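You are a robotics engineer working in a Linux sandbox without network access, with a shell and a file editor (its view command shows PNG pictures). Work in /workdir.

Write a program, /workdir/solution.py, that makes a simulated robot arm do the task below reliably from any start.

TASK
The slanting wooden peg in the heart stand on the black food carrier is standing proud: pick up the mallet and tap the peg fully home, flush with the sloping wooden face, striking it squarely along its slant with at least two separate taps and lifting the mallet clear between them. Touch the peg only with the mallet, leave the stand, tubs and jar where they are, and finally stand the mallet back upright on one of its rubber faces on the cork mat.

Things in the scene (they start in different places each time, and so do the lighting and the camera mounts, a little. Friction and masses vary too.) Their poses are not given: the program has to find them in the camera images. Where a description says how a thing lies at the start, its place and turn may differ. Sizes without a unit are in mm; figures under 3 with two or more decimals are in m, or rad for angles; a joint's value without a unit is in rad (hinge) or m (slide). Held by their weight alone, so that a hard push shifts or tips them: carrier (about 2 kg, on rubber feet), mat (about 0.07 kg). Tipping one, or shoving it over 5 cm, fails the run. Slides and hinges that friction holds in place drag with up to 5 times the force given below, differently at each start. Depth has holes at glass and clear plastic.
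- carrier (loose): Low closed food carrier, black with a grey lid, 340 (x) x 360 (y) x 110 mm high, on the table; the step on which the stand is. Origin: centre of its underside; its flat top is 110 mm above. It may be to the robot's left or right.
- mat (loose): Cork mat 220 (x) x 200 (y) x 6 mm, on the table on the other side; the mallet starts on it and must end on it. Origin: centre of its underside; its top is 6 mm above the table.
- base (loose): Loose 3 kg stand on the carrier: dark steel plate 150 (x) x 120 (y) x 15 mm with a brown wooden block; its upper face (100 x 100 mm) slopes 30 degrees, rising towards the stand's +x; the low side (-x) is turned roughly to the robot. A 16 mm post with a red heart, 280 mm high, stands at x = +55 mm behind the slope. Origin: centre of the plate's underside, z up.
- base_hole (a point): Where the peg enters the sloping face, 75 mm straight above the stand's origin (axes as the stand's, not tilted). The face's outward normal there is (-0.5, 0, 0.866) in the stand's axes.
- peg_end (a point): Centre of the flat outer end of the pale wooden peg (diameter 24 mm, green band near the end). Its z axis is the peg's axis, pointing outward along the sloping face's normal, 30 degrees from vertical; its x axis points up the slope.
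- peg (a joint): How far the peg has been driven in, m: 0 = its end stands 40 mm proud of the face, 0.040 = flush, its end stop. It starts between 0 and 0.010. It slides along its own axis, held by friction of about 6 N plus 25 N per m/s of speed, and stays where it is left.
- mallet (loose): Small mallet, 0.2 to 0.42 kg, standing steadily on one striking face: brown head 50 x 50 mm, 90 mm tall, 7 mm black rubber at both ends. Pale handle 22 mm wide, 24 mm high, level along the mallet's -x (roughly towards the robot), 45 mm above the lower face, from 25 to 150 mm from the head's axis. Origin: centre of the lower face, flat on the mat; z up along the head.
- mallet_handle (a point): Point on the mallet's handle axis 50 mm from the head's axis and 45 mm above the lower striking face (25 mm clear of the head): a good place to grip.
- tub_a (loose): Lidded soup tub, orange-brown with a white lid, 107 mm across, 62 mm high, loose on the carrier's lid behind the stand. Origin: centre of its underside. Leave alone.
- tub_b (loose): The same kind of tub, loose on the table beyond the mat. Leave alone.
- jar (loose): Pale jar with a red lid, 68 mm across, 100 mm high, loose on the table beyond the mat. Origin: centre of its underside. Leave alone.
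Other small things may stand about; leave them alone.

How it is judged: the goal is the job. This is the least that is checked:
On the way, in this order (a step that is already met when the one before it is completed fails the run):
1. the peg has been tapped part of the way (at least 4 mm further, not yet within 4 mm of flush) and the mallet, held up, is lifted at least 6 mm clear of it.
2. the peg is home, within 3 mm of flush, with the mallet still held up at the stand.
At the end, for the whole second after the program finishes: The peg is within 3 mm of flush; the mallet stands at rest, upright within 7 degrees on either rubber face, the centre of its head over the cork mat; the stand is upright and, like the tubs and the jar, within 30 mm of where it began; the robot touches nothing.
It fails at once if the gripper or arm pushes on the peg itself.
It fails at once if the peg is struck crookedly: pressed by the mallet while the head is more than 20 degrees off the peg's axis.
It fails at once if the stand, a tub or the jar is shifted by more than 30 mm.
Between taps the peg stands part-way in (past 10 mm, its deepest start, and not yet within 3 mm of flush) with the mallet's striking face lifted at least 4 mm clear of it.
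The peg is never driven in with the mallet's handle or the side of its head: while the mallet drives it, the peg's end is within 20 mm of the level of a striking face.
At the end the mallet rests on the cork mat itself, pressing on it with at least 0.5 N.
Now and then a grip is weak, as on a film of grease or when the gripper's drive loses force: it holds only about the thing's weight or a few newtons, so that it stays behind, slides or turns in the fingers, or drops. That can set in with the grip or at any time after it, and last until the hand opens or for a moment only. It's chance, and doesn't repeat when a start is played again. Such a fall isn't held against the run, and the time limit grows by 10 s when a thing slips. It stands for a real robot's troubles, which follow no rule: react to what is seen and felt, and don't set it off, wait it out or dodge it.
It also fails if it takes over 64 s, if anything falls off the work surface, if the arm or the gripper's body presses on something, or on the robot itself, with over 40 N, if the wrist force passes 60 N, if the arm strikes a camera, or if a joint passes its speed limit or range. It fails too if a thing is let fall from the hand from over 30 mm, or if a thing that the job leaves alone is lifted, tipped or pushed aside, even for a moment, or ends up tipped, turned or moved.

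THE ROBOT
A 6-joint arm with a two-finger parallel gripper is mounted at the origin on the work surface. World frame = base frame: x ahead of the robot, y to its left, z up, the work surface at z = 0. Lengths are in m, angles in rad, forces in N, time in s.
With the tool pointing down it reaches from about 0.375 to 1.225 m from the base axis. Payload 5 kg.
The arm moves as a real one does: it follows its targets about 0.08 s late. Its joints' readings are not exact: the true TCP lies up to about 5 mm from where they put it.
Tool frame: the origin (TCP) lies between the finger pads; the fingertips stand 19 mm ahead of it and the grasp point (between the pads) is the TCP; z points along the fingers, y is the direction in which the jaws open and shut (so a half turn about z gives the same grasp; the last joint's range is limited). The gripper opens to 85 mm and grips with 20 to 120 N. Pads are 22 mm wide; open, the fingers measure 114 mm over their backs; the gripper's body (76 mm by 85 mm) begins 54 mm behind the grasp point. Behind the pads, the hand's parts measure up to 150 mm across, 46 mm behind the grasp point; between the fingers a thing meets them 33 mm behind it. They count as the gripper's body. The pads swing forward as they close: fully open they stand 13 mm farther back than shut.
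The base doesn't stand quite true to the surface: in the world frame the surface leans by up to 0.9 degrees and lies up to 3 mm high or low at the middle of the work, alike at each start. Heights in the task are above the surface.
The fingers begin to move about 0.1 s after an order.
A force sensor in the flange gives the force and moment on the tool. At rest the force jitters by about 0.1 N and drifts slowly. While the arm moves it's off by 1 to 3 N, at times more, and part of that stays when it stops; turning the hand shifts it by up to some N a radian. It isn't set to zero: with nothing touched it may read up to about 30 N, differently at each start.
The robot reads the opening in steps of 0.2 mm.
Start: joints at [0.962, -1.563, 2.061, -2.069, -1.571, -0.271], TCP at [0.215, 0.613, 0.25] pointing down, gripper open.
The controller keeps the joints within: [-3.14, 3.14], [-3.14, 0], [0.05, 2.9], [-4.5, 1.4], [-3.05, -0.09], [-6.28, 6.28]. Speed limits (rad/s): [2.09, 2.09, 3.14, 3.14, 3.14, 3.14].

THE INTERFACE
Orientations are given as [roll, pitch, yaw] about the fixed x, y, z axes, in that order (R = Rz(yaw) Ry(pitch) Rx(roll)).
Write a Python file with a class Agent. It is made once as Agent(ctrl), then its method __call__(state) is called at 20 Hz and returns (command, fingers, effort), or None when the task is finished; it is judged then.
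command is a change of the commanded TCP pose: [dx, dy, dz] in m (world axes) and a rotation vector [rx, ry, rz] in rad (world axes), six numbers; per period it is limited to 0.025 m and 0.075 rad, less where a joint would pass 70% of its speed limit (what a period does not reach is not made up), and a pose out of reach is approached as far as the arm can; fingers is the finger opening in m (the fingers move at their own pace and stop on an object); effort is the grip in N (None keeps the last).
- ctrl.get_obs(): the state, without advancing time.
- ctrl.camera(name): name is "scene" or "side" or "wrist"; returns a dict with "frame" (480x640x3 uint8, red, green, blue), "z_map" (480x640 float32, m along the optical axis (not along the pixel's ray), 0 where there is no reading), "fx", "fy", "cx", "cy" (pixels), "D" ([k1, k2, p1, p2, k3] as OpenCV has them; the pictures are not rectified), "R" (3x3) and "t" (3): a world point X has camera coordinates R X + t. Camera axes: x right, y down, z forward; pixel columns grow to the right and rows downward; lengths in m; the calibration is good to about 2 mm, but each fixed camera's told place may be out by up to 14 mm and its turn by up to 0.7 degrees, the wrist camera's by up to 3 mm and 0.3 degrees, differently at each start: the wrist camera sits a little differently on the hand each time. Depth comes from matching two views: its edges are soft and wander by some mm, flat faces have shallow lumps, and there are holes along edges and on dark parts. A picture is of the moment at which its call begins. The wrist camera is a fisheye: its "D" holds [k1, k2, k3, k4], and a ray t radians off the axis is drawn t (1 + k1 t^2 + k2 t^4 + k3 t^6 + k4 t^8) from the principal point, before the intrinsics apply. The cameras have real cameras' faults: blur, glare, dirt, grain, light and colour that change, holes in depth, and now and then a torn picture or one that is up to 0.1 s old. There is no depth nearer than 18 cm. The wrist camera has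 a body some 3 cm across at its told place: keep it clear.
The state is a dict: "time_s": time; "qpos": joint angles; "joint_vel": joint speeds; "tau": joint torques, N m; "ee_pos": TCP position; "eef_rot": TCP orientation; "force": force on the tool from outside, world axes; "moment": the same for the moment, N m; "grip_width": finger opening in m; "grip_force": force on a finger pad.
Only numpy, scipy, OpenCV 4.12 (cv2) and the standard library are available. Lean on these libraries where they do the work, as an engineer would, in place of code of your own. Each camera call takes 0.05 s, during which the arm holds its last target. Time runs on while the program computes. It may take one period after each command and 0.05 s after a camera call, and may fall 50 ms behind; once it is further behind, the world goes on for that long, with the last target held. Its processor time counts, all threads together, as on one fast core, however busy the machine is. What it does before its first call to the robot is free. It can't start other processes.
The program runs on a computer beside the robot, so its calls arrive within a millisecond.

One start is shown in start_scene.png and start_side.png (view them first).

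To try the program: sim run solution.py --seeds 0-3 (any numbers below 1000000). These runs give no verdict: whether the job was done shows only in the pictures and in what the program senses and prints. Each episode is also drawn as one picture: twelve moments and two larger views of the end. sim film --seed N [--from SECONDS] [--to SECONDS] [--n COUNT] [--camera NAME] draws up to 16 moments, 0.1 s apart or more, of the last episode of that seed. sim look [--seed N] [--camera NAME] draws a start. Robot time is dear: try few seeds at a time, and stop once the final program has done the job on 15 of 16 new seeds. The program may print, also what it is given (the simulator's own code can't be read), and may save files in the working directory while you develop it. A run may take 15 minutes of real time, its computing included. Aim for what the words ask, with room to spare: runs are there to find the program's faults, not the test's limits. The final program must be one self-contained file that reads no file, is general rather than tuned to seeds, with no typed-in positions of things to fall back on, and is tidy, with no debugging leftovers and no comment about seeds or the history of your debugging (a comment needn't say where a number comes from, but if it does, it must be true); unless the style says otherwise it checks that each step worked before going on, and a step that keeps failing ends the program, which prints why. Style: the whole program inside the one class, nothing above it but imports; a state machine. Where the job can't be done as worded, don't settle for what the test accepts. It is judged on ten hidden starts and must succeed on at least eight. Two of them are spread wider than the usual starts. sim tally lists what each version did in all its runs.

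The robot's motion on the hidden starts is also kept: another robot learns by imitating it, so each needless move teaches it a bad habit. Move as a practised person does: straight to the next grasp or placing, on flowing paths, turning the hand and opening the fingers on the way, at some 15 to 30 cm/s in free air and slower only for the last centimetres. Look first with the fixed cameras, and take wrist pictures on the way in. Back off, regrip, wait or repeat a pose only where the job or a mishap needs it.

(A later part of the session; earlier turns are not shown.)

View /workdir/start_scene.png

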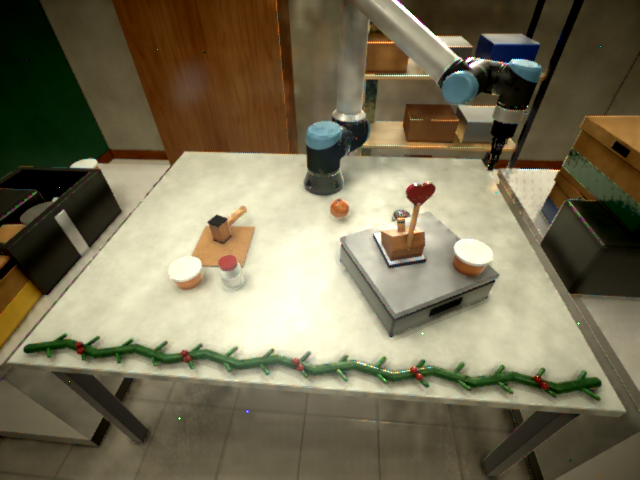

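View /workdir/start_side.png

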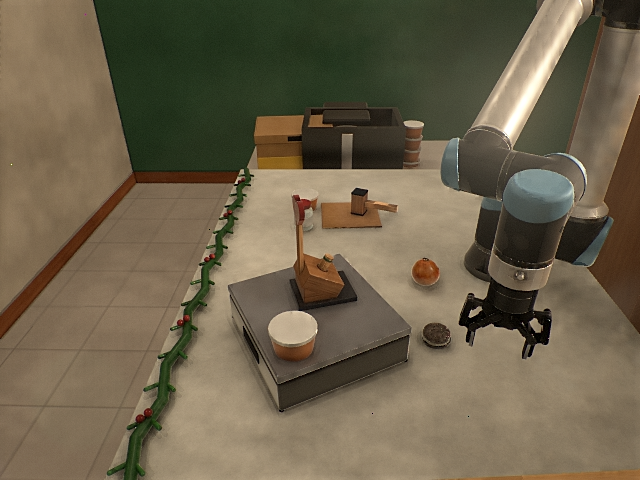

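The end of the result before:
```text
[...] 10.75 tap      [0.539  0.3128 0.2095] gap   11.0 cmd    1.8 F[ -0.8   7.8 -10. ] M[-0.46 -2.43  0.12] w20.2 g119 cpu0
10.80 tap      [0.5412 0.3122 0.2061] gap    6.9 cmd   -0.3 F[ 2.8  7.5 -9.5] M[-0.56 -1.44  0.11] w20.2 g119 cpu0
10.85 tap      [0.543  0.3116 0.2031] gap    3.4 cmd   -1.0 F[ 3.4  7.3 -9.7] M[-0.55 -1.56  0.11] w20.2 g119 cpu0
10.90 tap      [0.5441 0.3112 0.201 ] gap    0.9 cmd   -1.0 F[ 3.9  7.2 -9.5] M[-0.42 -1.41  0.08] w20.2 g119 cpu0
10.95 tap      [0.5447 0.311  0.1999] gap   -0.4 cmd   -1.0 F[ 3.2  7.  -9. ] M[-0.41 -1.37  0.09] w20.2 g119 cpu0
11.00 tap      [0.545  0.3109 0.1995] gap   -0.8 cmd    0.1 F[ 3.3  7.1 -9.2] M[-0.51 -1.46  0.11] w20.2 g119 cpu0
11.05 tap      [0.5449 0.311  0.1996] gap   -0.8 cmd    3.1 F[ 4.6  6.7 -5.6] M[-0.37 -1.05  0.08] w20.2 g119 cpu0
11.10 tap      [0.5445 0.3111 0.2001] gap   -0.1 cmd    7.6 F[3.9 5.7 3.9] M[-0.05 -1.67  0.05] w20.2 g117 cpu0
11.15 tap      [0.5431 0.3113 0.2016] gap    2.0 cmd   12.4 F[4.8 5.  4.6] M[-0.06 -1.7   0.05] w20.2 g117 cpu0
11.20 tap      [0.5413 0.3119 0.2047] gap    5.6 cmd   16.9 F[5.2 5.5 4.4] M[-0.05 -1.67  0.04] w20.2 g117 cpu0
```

```bash
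cd /workdir; cat > ih.py <<'E'
import numpy as np, cv2, pickle, sys, time
from scipy.spatial.transform import Rotation
from scipy.optimize import least_squares
from scipy.ndimage import map_coordinates
np.set_printoptions(suppress=True,linewidth=200)
u=np.linspace(-.021,.021,10);o=np.ones(10)
E=np.array([np.c_[u,.025*o,-.045*o],np.c_[.025*o,u,-.045*o],np.c_[.025*o,u,.045*o],np.c_[u,.025*o,.045*o]])
def est(pic,obs,prev,glob=False):
    rot=Rotation.from_euler('xyz',obs['eef_rot']).as_matrix()
    R=pic['R']@rot;t=pic['R']@obs['ee_pos']+pic['t']
    blank=cv2.morphologyEx((pic['z_map']==0).astype(np.uint8),cv2.MORPH_OPEN,np.ones((5,5),np.uint8))
    D=cv2.distanceTransform(blank,cv2.DIST_L2,3)-cv2.distanceTransform(1-blank,cv2.DIST_L2,3)
    def proj(H):
        th,s,h=[a[:,None,None] for a in np.atleast_2d(H).T]
        x,z=E[...,0]+s,E[...,2]+h
        C=np.stack([x*np.cos(th)-z*np.sin(th),E[...,1]+0*th,x*np.sin(th)+z*np.cos(th)],-1)@R.T+t
        r=np.hypot(C[...,0],C[...,1]);a=np.arctan2(r,C[...,2]);k=a*np.polyval(np.r_[pic['D'][::-1],1],a*a)/r
        return [C[...,1]*k*pic['fy']+pic['cy'],C[...,0]*k*pic['fx']+pic['cx']]
    def res(H):
        d=map_coordinates(D,proj(H),order=1,mode='nearest')
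        return np.concatenate([d[:,0],np.minimum(d[:,1],d[:,2]),np.minimum(d[:,3],0)],1)
    if glob:
        G=np.mgrid[-.5:1.2:.06,.03:.11:.003,-.01:.016:.005].reshape(3,-1).T
        d=res(G);prev=G[np.argmin((np.minimum(abs(d),6)+np.maximum(-d,0)).mean(1)+30*abs(G[:,2]))]
    r=least_squares(lambda H:np.r_[res(H)[0],H[2]*100],prev,loss='cauchy',f_scale=1.5,x_scale=[.02,.001,.001],diff_step=None,max_nfev=15)
    return r.x,np.mean(abs(r.fun[:10])<1.5),np.mean(abs(r.fun[10:20])<1.5),t@R,proj(r.x)
if __name__=='__main__':
  for sd in sys.argv[1:]:
    L,P=pickle.load(open(f'data/r{sd}.pkl','rb'));print(sd)
    for n,s,ob,c in P:
        if n=='wrist' and ob['grip_width']<.03:
            t=time.time();a=est(c,ob,[0,.048,0]);t1=time.time();b=est(c,ob,None,True);t2=time.time()
            print(f"{ob['time_s']:.2f} {s[:5]}",(a[0]*[57.3,1000,1000]).round(1),a[1:3][0],a[2],(b[0]*[57.3,1000,1000]).round(1),b[1],b[2],(a[3]*1000).round(1),round(t1-t,3),round(t2-t1,3))
E
OMP_NUM_THREADS=1 python3 ih.py 2 3 0 7 4
```

```text
2
5.85 carry [ 4.  46.8 -2.7] 1.0 0.7 [ 4.  46.8 -2.7] 1.0 0.7 [-69.9  19.1 123.5] 0.012 0.033
6.10 carry [ 4.2 46.5 -2.9] 1.0 0.4 [ 4.2 46.5 -2.9] 1.0 0.4 [-69.9  19.1 123.5] 0.008 0.024
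6.35 carry [ 3.9 46.8 -2.6] 1.0 0.4 [ 3.9 46.8 -2.6] 1.0 0.4 [-69.9  19.1 123.5] 0.009 0.024
6.60 carry [ 3.7 47.3 -2.4] 1.0 0.4 [ 3.9 46.7 -2.6] 1.0 0.3 [-69.9  19.1 123.5] 0.007 0.024
6.85 carry [ 3.1 47.3 -2.1] 1.0 0.4 [ 3.1 47.3 -2.1] 1.0 0.4 [-69.9  19.1 123.5] 0.007 0.025
7.10 carry [ 3.6 47.  -2.4] 0.9 0.6 [ 3.6 47.  -2.4] 0.9 0.6 [-69.9  19.1 123.5] 0.008 0.023
7.35 carry [ 4.2 46.6 -2.9] 1.0 0.6 [ 4.1 46.6 -2.9] 1.0 0.6 [-69.9  19.1 123.5] 0.008 0.024
7.60 carry [ 3.8 47.5 -4.9] 1.0 0.4 [ 3.7 47.6 -4.8] 1.0 0.4 [-70.7  19.1 125.8] 0.009 0.026
8.70 tap [ 4.2 46.5 -2.9] 1.0 0.4 [ 4.2 46.5 -2.9] 1.0 0.4 [-69.9  19.1 123.5] 0.008 0.025
9.75 tap [ 1.9 48.8 -1.7] 1.0 1.0 [ 1.9 48.8 -1.7] 1.0 1.0 [-69.9  19.1 123.5] 0.008 0.024
10.80 tap [ 5.  52.8 -2. ] 0.9 0.6 [ 4.7 47.9 -1.6] 1.0 0.1 [-69.9  19.1 123.5] 0.009 0.024
11.15 bring [ 4.2 47.7 -1.3] 1.0 1.0 [ 4.2 47.7 -1.2] 1.0 1.0 [-69.9  19.1 123.5] 0.007 0.023
11.40 bring [ 4.8 47.2 -1.8] 1.0 1.0 [ 4.8 47.2 -1.8] 1.0 1.0 [-69.9  19.1 123.5] 0.008 0.024
11.65 bring [ 5.  47.1 -2. ] 1.0 0.8 [ 5.1 47.1 -2. ] 1.0 0.8 [-69.9  19.1 123.5] 0.008 0.023
11.90 bring [ 0.5 50.4 19.3] 0.6 0.0 [ 3.6 47.7 15.6] 1.0 1.0 [-65.1  28.6 125.5] 0.008 0.025
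12.15 bring [ 4.1 47.8 -1.2] 1.0 1.0 [ 4.1 47.8 -1.2] 1.0 1.0 [-69.9  19.1 123.5] 0.008 0.025
12.40 bring [ 4.  47.8 -1.1] 1.0 1.0 [ 4.  47.9 -1.1] 1.0 1.0 [-69.9  19.1 123.5] 0.008 0.025
3
5.95 carry [-1.3 50.  -3.8] 1.0 0.8 [-4.2 51.4 -1.1] 1.0 1.0 [-69.9  19.1 123.5] 0.009 0.027
6.20 carry [-1.2 50.  -3.9] 1.0 0.9 [-4.1 51.6 -1.1] 0.9 1.0 [-69.9  19.1 123.5] 0.008 0.026
6.45 carry [-1.3 50.  -3.8] 1.0 0.8 [-4.4 51.4 -1. ] 1.0 1.0 [-69.9  19.1 123.5] 0.009 0.026
6.70 carry [-1.2 50.  -3.8] 1.0 0.8 [-4.3 51.4 -1. ] 1.0 1.0 [-69.9  19.1 123.5] 0.008 0.025
6.95 carry [-1.2 50.  -3.8] 1.0 0.9 [-4.3 51.4 -1. ] 1.0 1.0 [-69.9  19.1 123.5] 0.008 0.026
7.20 carry [-1.8 50.7 -3.3] 1.0 0.8 [-4.2 51.4 -1.1] 1.0 1.0 [-69.9  19.1 123.5] 0.008 0.026
7.45 carry [-1.6 50.4 -3.5] 1.0 0.7 [-3.9 51.7 -1.2] 0.9 1.0 [-69.9  19.1 123.5] 0.008 0.027
7.70 carry [-1.6 50.3 -3.5] 1.0 0.8 [-3.5 51.9 -1.4] 0.9 0.9 [-69.9  19.1 123.5] 0.008 0.027
7.95 carry [-1.2 49.9 -3.9] 1.0 0.8 [-3.5 51.9 -1.8] 1.0 0.7 [-69.9  19.1 123.5] 0.008 0.026
9.25 tap [-1.2 50.  -3.9] 1.0 0.9 [-4.2 51.4 -1.1] 1.0 1.0 [-69.9  19.1 123.5] 0.009 0.026
10.30 tap [-1.5 51.4 -3.4] 1.0 0.3 [-4.2 51.4 -1.1] 0.9 0.8 [-69.9  19.1 123.5] 0.009 0.025
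11.35 tap [-1.  55.9 -4.2] 0.9 0.6 [-1.  55.9 -3.9] 0.9 0.6 [-69.9  19.1 123.5] 0.009 0.028
11.70 bring [-1.1 48.8 -3.9] 1.0 1.0 [-2.3 49.8 -2.8] 1.0 1.0 [-69.9  19.1 123.5] 0.008 0.026
11.95 bring [-1.4 49.1 -3.9] 1.0 0.9 [-2.3 49.8 -3. ] 1.0 0.9 [-69.9  19.1 123.5] 0.009 0.026
12.20 bring [ -2.6  47.2 -18.9] 0.7 1.0 [ 87.4  72.8 -27.3] 1.0 1.0 [-66.6  10.2 124.9] 0.008 0.026
12.45 bring [-2.3 49.8 -2.7] 1.0 1.0 [-2.3 49.8 -2.7] 1.0 1.0 [-69.9  19.1 123.5] 0.008 0.025
12.70 bring [-2.3 49.8 -2.7] 0.9 1.0 [-4.9 48.  -0.3] 0.6 1.0 [-69.9  19.1 123.5] 0.007 0.026
12.95 bring [-1.8 49.4 -3.2] 1.0 1.0 [-3.8 48.9 -1.4] 0.7 1.0 [-69.9  19.1 123.5] 0.007 0.024
13.20 bring [-1.6 49.3 -3.4] 0.9 1.0 [-3.7 49.  -1.6] 0.7 1.0 [-69.9  19.1 123.5] 0.008 0.024
13.45 bring [-2.  49.6 -3.1] 1.0 1.0 [-2.3 49.8 -2.8] 1.0 1.0 [-69.9  19.1 123.5] 0.007 0.024
0
5.70 carry [ 2.9 46.7 -4. ] 0.8 1.0 [ 4.3 45.5 -5.5] 0.8 1.0 [-69.9  19.1 123.5] 0.008 0.021
5.95 carry [ 2.7 46.9 -3.8] 0.9 1.0 [ 2.7 46.9 -3.8] 0.9 1.0 [-69.9  19.1 123.5] 0.007 0.022
6.20 carry [ 2.4 47.2 -3.5] 0.8 1.0 [ 2.6 47.1 -3.6] 0.8 0.8 [-69.9  19.1 123.5] 0.009 0.022
6.45 carry [ 2.7 46.9 -3.8] 1.0 0.9 [ 2.7 46.9 -3.8] 1.0 0.9 [-69.9  19.1 123.5] 0.008 0.023
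6.70 carry [ 2.6 47.  -3.6] 0.9 1.0 [ 2.6 47.  -3.6] 0.9 1.0 [-69.9  19.1 123.5] 0.007 0.022
6.95 carry [ 2.6 47.  -3.6] 1.0 1.0 [ 2.7 46.9 -3.7] 1.0 1.0 [-69.9  19.1 123.5] 0.008 0.022
7.20 carry [ 2.7 47.  -3.7] 1.0 1.0 [ 2.7 47.  -3.7] 1.0 1.0 [-69.9  19.1 123.5] 0.008 0.021
7.45 carry [ 2.5 47.  -3.6] 1.0 1.0 [ 2.6 46.9 -3.7] 1.0 1.0 [-69.9  19.1 123.5] 0.008 0.023
8.60 tap [ 2.9 46.7 -4.1] 1.0 1.0 [ 2.9 46.7 -4.1] 1.0 1.0 [-69.9  19.1 123.5] 0.008 0.022
9.65 tap [ 2.7 46.8 -4. ] 1.0 0.9 [ 2.8 46.7 -4. ] 1.0 0.9 [-69.9  19.1 123.5] 0.007 0.021
10.70 tap [ 3.  46.9 -4.2] 1.0 0.4 [ 63.6 107.9   0.6] 0.3 0.7 [-69.9  19.1 123.5] 0.007 0.02
11.05 bring [ 2.8 46.7 -4. ] 1.0 0.8 [ 2.8 46.7 -4. ] 1.0 0.8 [-69.9  19.1 123.5] 0.008 0.021
11.30 bring [ 3.  46.6 -4.2] 1.0 1.0 [ 3.1 46.5 -4.3] 1.0 1.0 [-69.9  19.1 123.5] 0.008 0.022
11.55 bring [ 1.4 47.9 -3.2] 0.8 0.9 [ 1.4 47.9 -3.2] 0.8 0.9 [-69.9  19.1 123.5] 0.008 0.021
11.80 bring [ 2.8 46.8 -3.9] 1.0 1.0 [ 2.8 46.8 -3.9] 1.0 1.0 [-69.9  19.1 123.5] 0.008 0.023
12.05 bring [ 2.6 46.9 -3.9] 1.0 1.0 [ 2.6 46.9 -4. ] 1.0 1.0 [-69.9  19.1 123.5] 0.008 0.022
12.30 bring [ 2.7 46.8 -3.8] 0.8 0.7 [-18.2  38.9  10. ] 0.2 1.0 [-69.9  19.1 123.5] 0.007 0.02
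7
4.50 carry [-0.3 51.7 -0.3] 0.9 1.0 [-0.3 51.8 -0.2] 0.9 1.0 [-69.9  19.1 123.5] 0.009 0.024
4.75 carry [ 1.  50.7 -1.4] 1.0 1.0 [ 1.  50.7 -1.4] 1.0 1.0 [-69.9  19.1 123.5] 0.007 0.024
5.00 carry [ 1.  50.7 -1.5] 1.0 1.0 [ 1.  50.7 -1.4] 1.0 1.0 [-69.9  19.1 123.5] 0.008 0.025
5.25 carry [ 0.9 50.9 -1.3] 1.0 1.0 [ 0.9 50.9 -1.3] 1.0 1.0 [-69.9  19.1 123.5] 0.007 0.024
5.50 carry [ 1.  50.8 -1.4] 0.9 0.9 [-4.9 55.   4.3] 0.6 1.0 [-69.9  19.1 123.5] 0.007 0.024
5.75 carry [ 0.7 51.2 -1. ] 1.0 1.0 [ 0.7 51.1 -1.1] 1.0 1.0 [-69.9  19.1 123.5] 0.008 0.025
6.00 carry [ 0.5 51.  -1. ] 1.0 0.9 [ 0.7 50.9 -1.1] 1.0 0.9 [-69.9  19.1 123.5] 0.008 0.024
6.25 carry [ 0.8 50.8 -1.2] 1.0 0.9 [-4.6 54.8  3.7] 0.4 1.0 [-69.9  19.1 123.5] 0.008 0.023
7.35 tap [ 0.4 51.1 -0.8] 1.0 1.0 [-4.8 54.9  4.2] 0.5 1.0 [-69.9  19.1 123.5] 0.007 0.023
8.40 tap [ 0.4 51.1 -0.8] 1.0 1.0 [-4.8 54.9  3.8] 0.4 1.0 [-69.9  19.1 123.5] 0.007 0.024
9.45 tap [ 0.1 51.6 -0.5] 1.0 0.3 [ 1.2 55.8 -1.6] 0.9 0.4 [-69.9  19.1 123.5] 0.007 0.024
9.80 bring [ 0.4 51.1 -0.8] 1.0 1.0 [-5.1 54.7  4.2] 0.4 1.0 [-69.9  19.1 123.5] 0.006 0.024
10.05 bring [ 0.4 51.  -1. ] 1.0 1.0 [-5.4 54.4  4.3] 0.5 1.0 [-69.9  19.1 123.5] 0.007 0.023
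10.30 bring [ 0.4 51.1 -0.9] 1.0 1.0 [-4.8 54.9  4.2] 0.5 1.0 [-69.9  19.1 123.5] 0.006 0.023
10.55 bring [ 0.4 51.3 -0.7] 1.0 1.0 [-5.3 54.5  4.6] 0.5 1.0 [-69.9  19.1 123.5] 0.007 0.023
10.80 bring [ 0.5 51.  -0.8] 1.0 1.0 [-4.6 54.8  3.8] 0.4 1.0 [-69.9  19.1 123.5] 0.007 0.024
11.05 bring [-4.8 54.9  3.5] 0.5 1.0 [-5.3 54.6  3.7] 0.4 1.0 [-69.9  19.1 123.5] 0.008 0.023
4
6.20 carry [ 1.4 46.3 -3.1] 1.0 1.0 [ 1.4 46.3 -3.1] 1.0 1.0 [-69.9  19.1 123.5] 0.008 0.02
6.45 carry [ 0.9 46.6 -2.8] 1.0 1.0 [ 0.9 46.6 -2.8] 1.0 1.0 [-69.9  19.1 123.5] 0.007 0.02
6.70 carry [ 1.3 46.3 -3. ] 1.0 1.0 [ 1.3 46.3 -3. ] 1.0 1.0 [-69.9  19.1 123.5] 0.008 0.02
6.95 carry [ -0.5  59.9 -20.4] 0.2 0.7 [ 91.  208.1 -45.8] 1.0 1.0 [-84.    4.3 117.6] 0.008 0.022
7.20 carry [ 1.3 46.3 -2.8] 1.0 1.0 [ 1.3 46.3 -2.9] 1.0 1.0 [-69.9  19.1 123.5] 0.008 0.02
7.45 carry [ 1.4 46.2 -3.1] 1.0 1.0 [ 1.5 46.2 -3.2] 1.0 1.0 [-69.9  19.1 123.5] 0.008 0.021
7.70 carry [ 1.4 46.2 -3.1] 1.0 1.0 [ 1.4 46.2 -3.1] 1.0 1.0 [-69.9  19.1 123.5] 0.008 0.021
7.95 carry [ 1.  46.6 -2.7] 0.9 0.9 [ 1.  46.6 -2.7] 0.9 0.9 [-69.9  19.1 123.5] 0.009 0.021
8.25 carry [ 1.4 46.2 -3.2] 1.0 1.0 [ 1.4 46.2 -3.2] 1.0 1.0 [-69.9  19.1 123.5] 0.008 0.021
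9.45 tap [ 1.4 46.2 -3.1] 1.0 1.0 [ 1.4 46.2 -3.1] 1.0 1.0 [-69.9  19.1 123.5] 0.008 0.024
10.50 tap [ 1.1 46.4 -3. ] 1.0 1.0 [ 1.1 46.4 -3. ] 1.0 1.0 [-69.9  19.1 123.5] 0.008 0.021
11.55 tap [ 0.7 46.9 -2.6] 1.0 0.3 [ 0.7 46.9 -2.5] 1.0 0.3 [-69.9  19.1 123.5] 0.009 0.022
11.95 bring [ 1.1 46.4 -2.7] 1.0 1.0 [ 1.2 46.4 -2.7] 1.0 1.0 [-69.9  19.1 123.5] 0.008 0.021
12.20 bring [ 1.3 46.3 -3. ] 1.0 1.0 [ 1.3 46.3 -3. ] 1.0 1.0 [-69.9  19.1 123.5] 0.008 0.021
12.45 bring [ 1.4 46.2 -3.1] 1.0 1.0 [ 1.4 46.2 -3.1] 1.0 1.0 [-69.9  19.1 123.5] 0.008 0.022
12.70 bring [ 1.4 46.2 -3.1] 1.0 1.0 [ 1.4 46.2 -3.1] 1.0 1.0 [-69.9  19.1 123.5] 0.007 0.02
12.95 bring [ 1.3 46.3 -3.1] 1.0 1.0 [ 1.3 46.3 -3.1] 1.0 1.0 [-69.9  19.1 123.5] 0.008 0.021
13.20 bring [ 1.5 46.2 -3.3] 1.0 1.0 [ 1.3 46.3 -3.1] 1.0 1.0 [-69.9  19.1 123.5] 0.008 0.021
13.45 bring [-2.  48.6 -0.3] 0.8 1.0 [ 1.4 46.3 -3.1] 0.9 1.0 [-69.9  19.1 123.5] 0.009 0.021
13.70 bring [ 1.3 46.3 -3. ] 1.0 1.0 [ 1.3 46.3 -3. ] 1.0 1.0 [-69.9  19.1 123.5] 0.008 0.022
```

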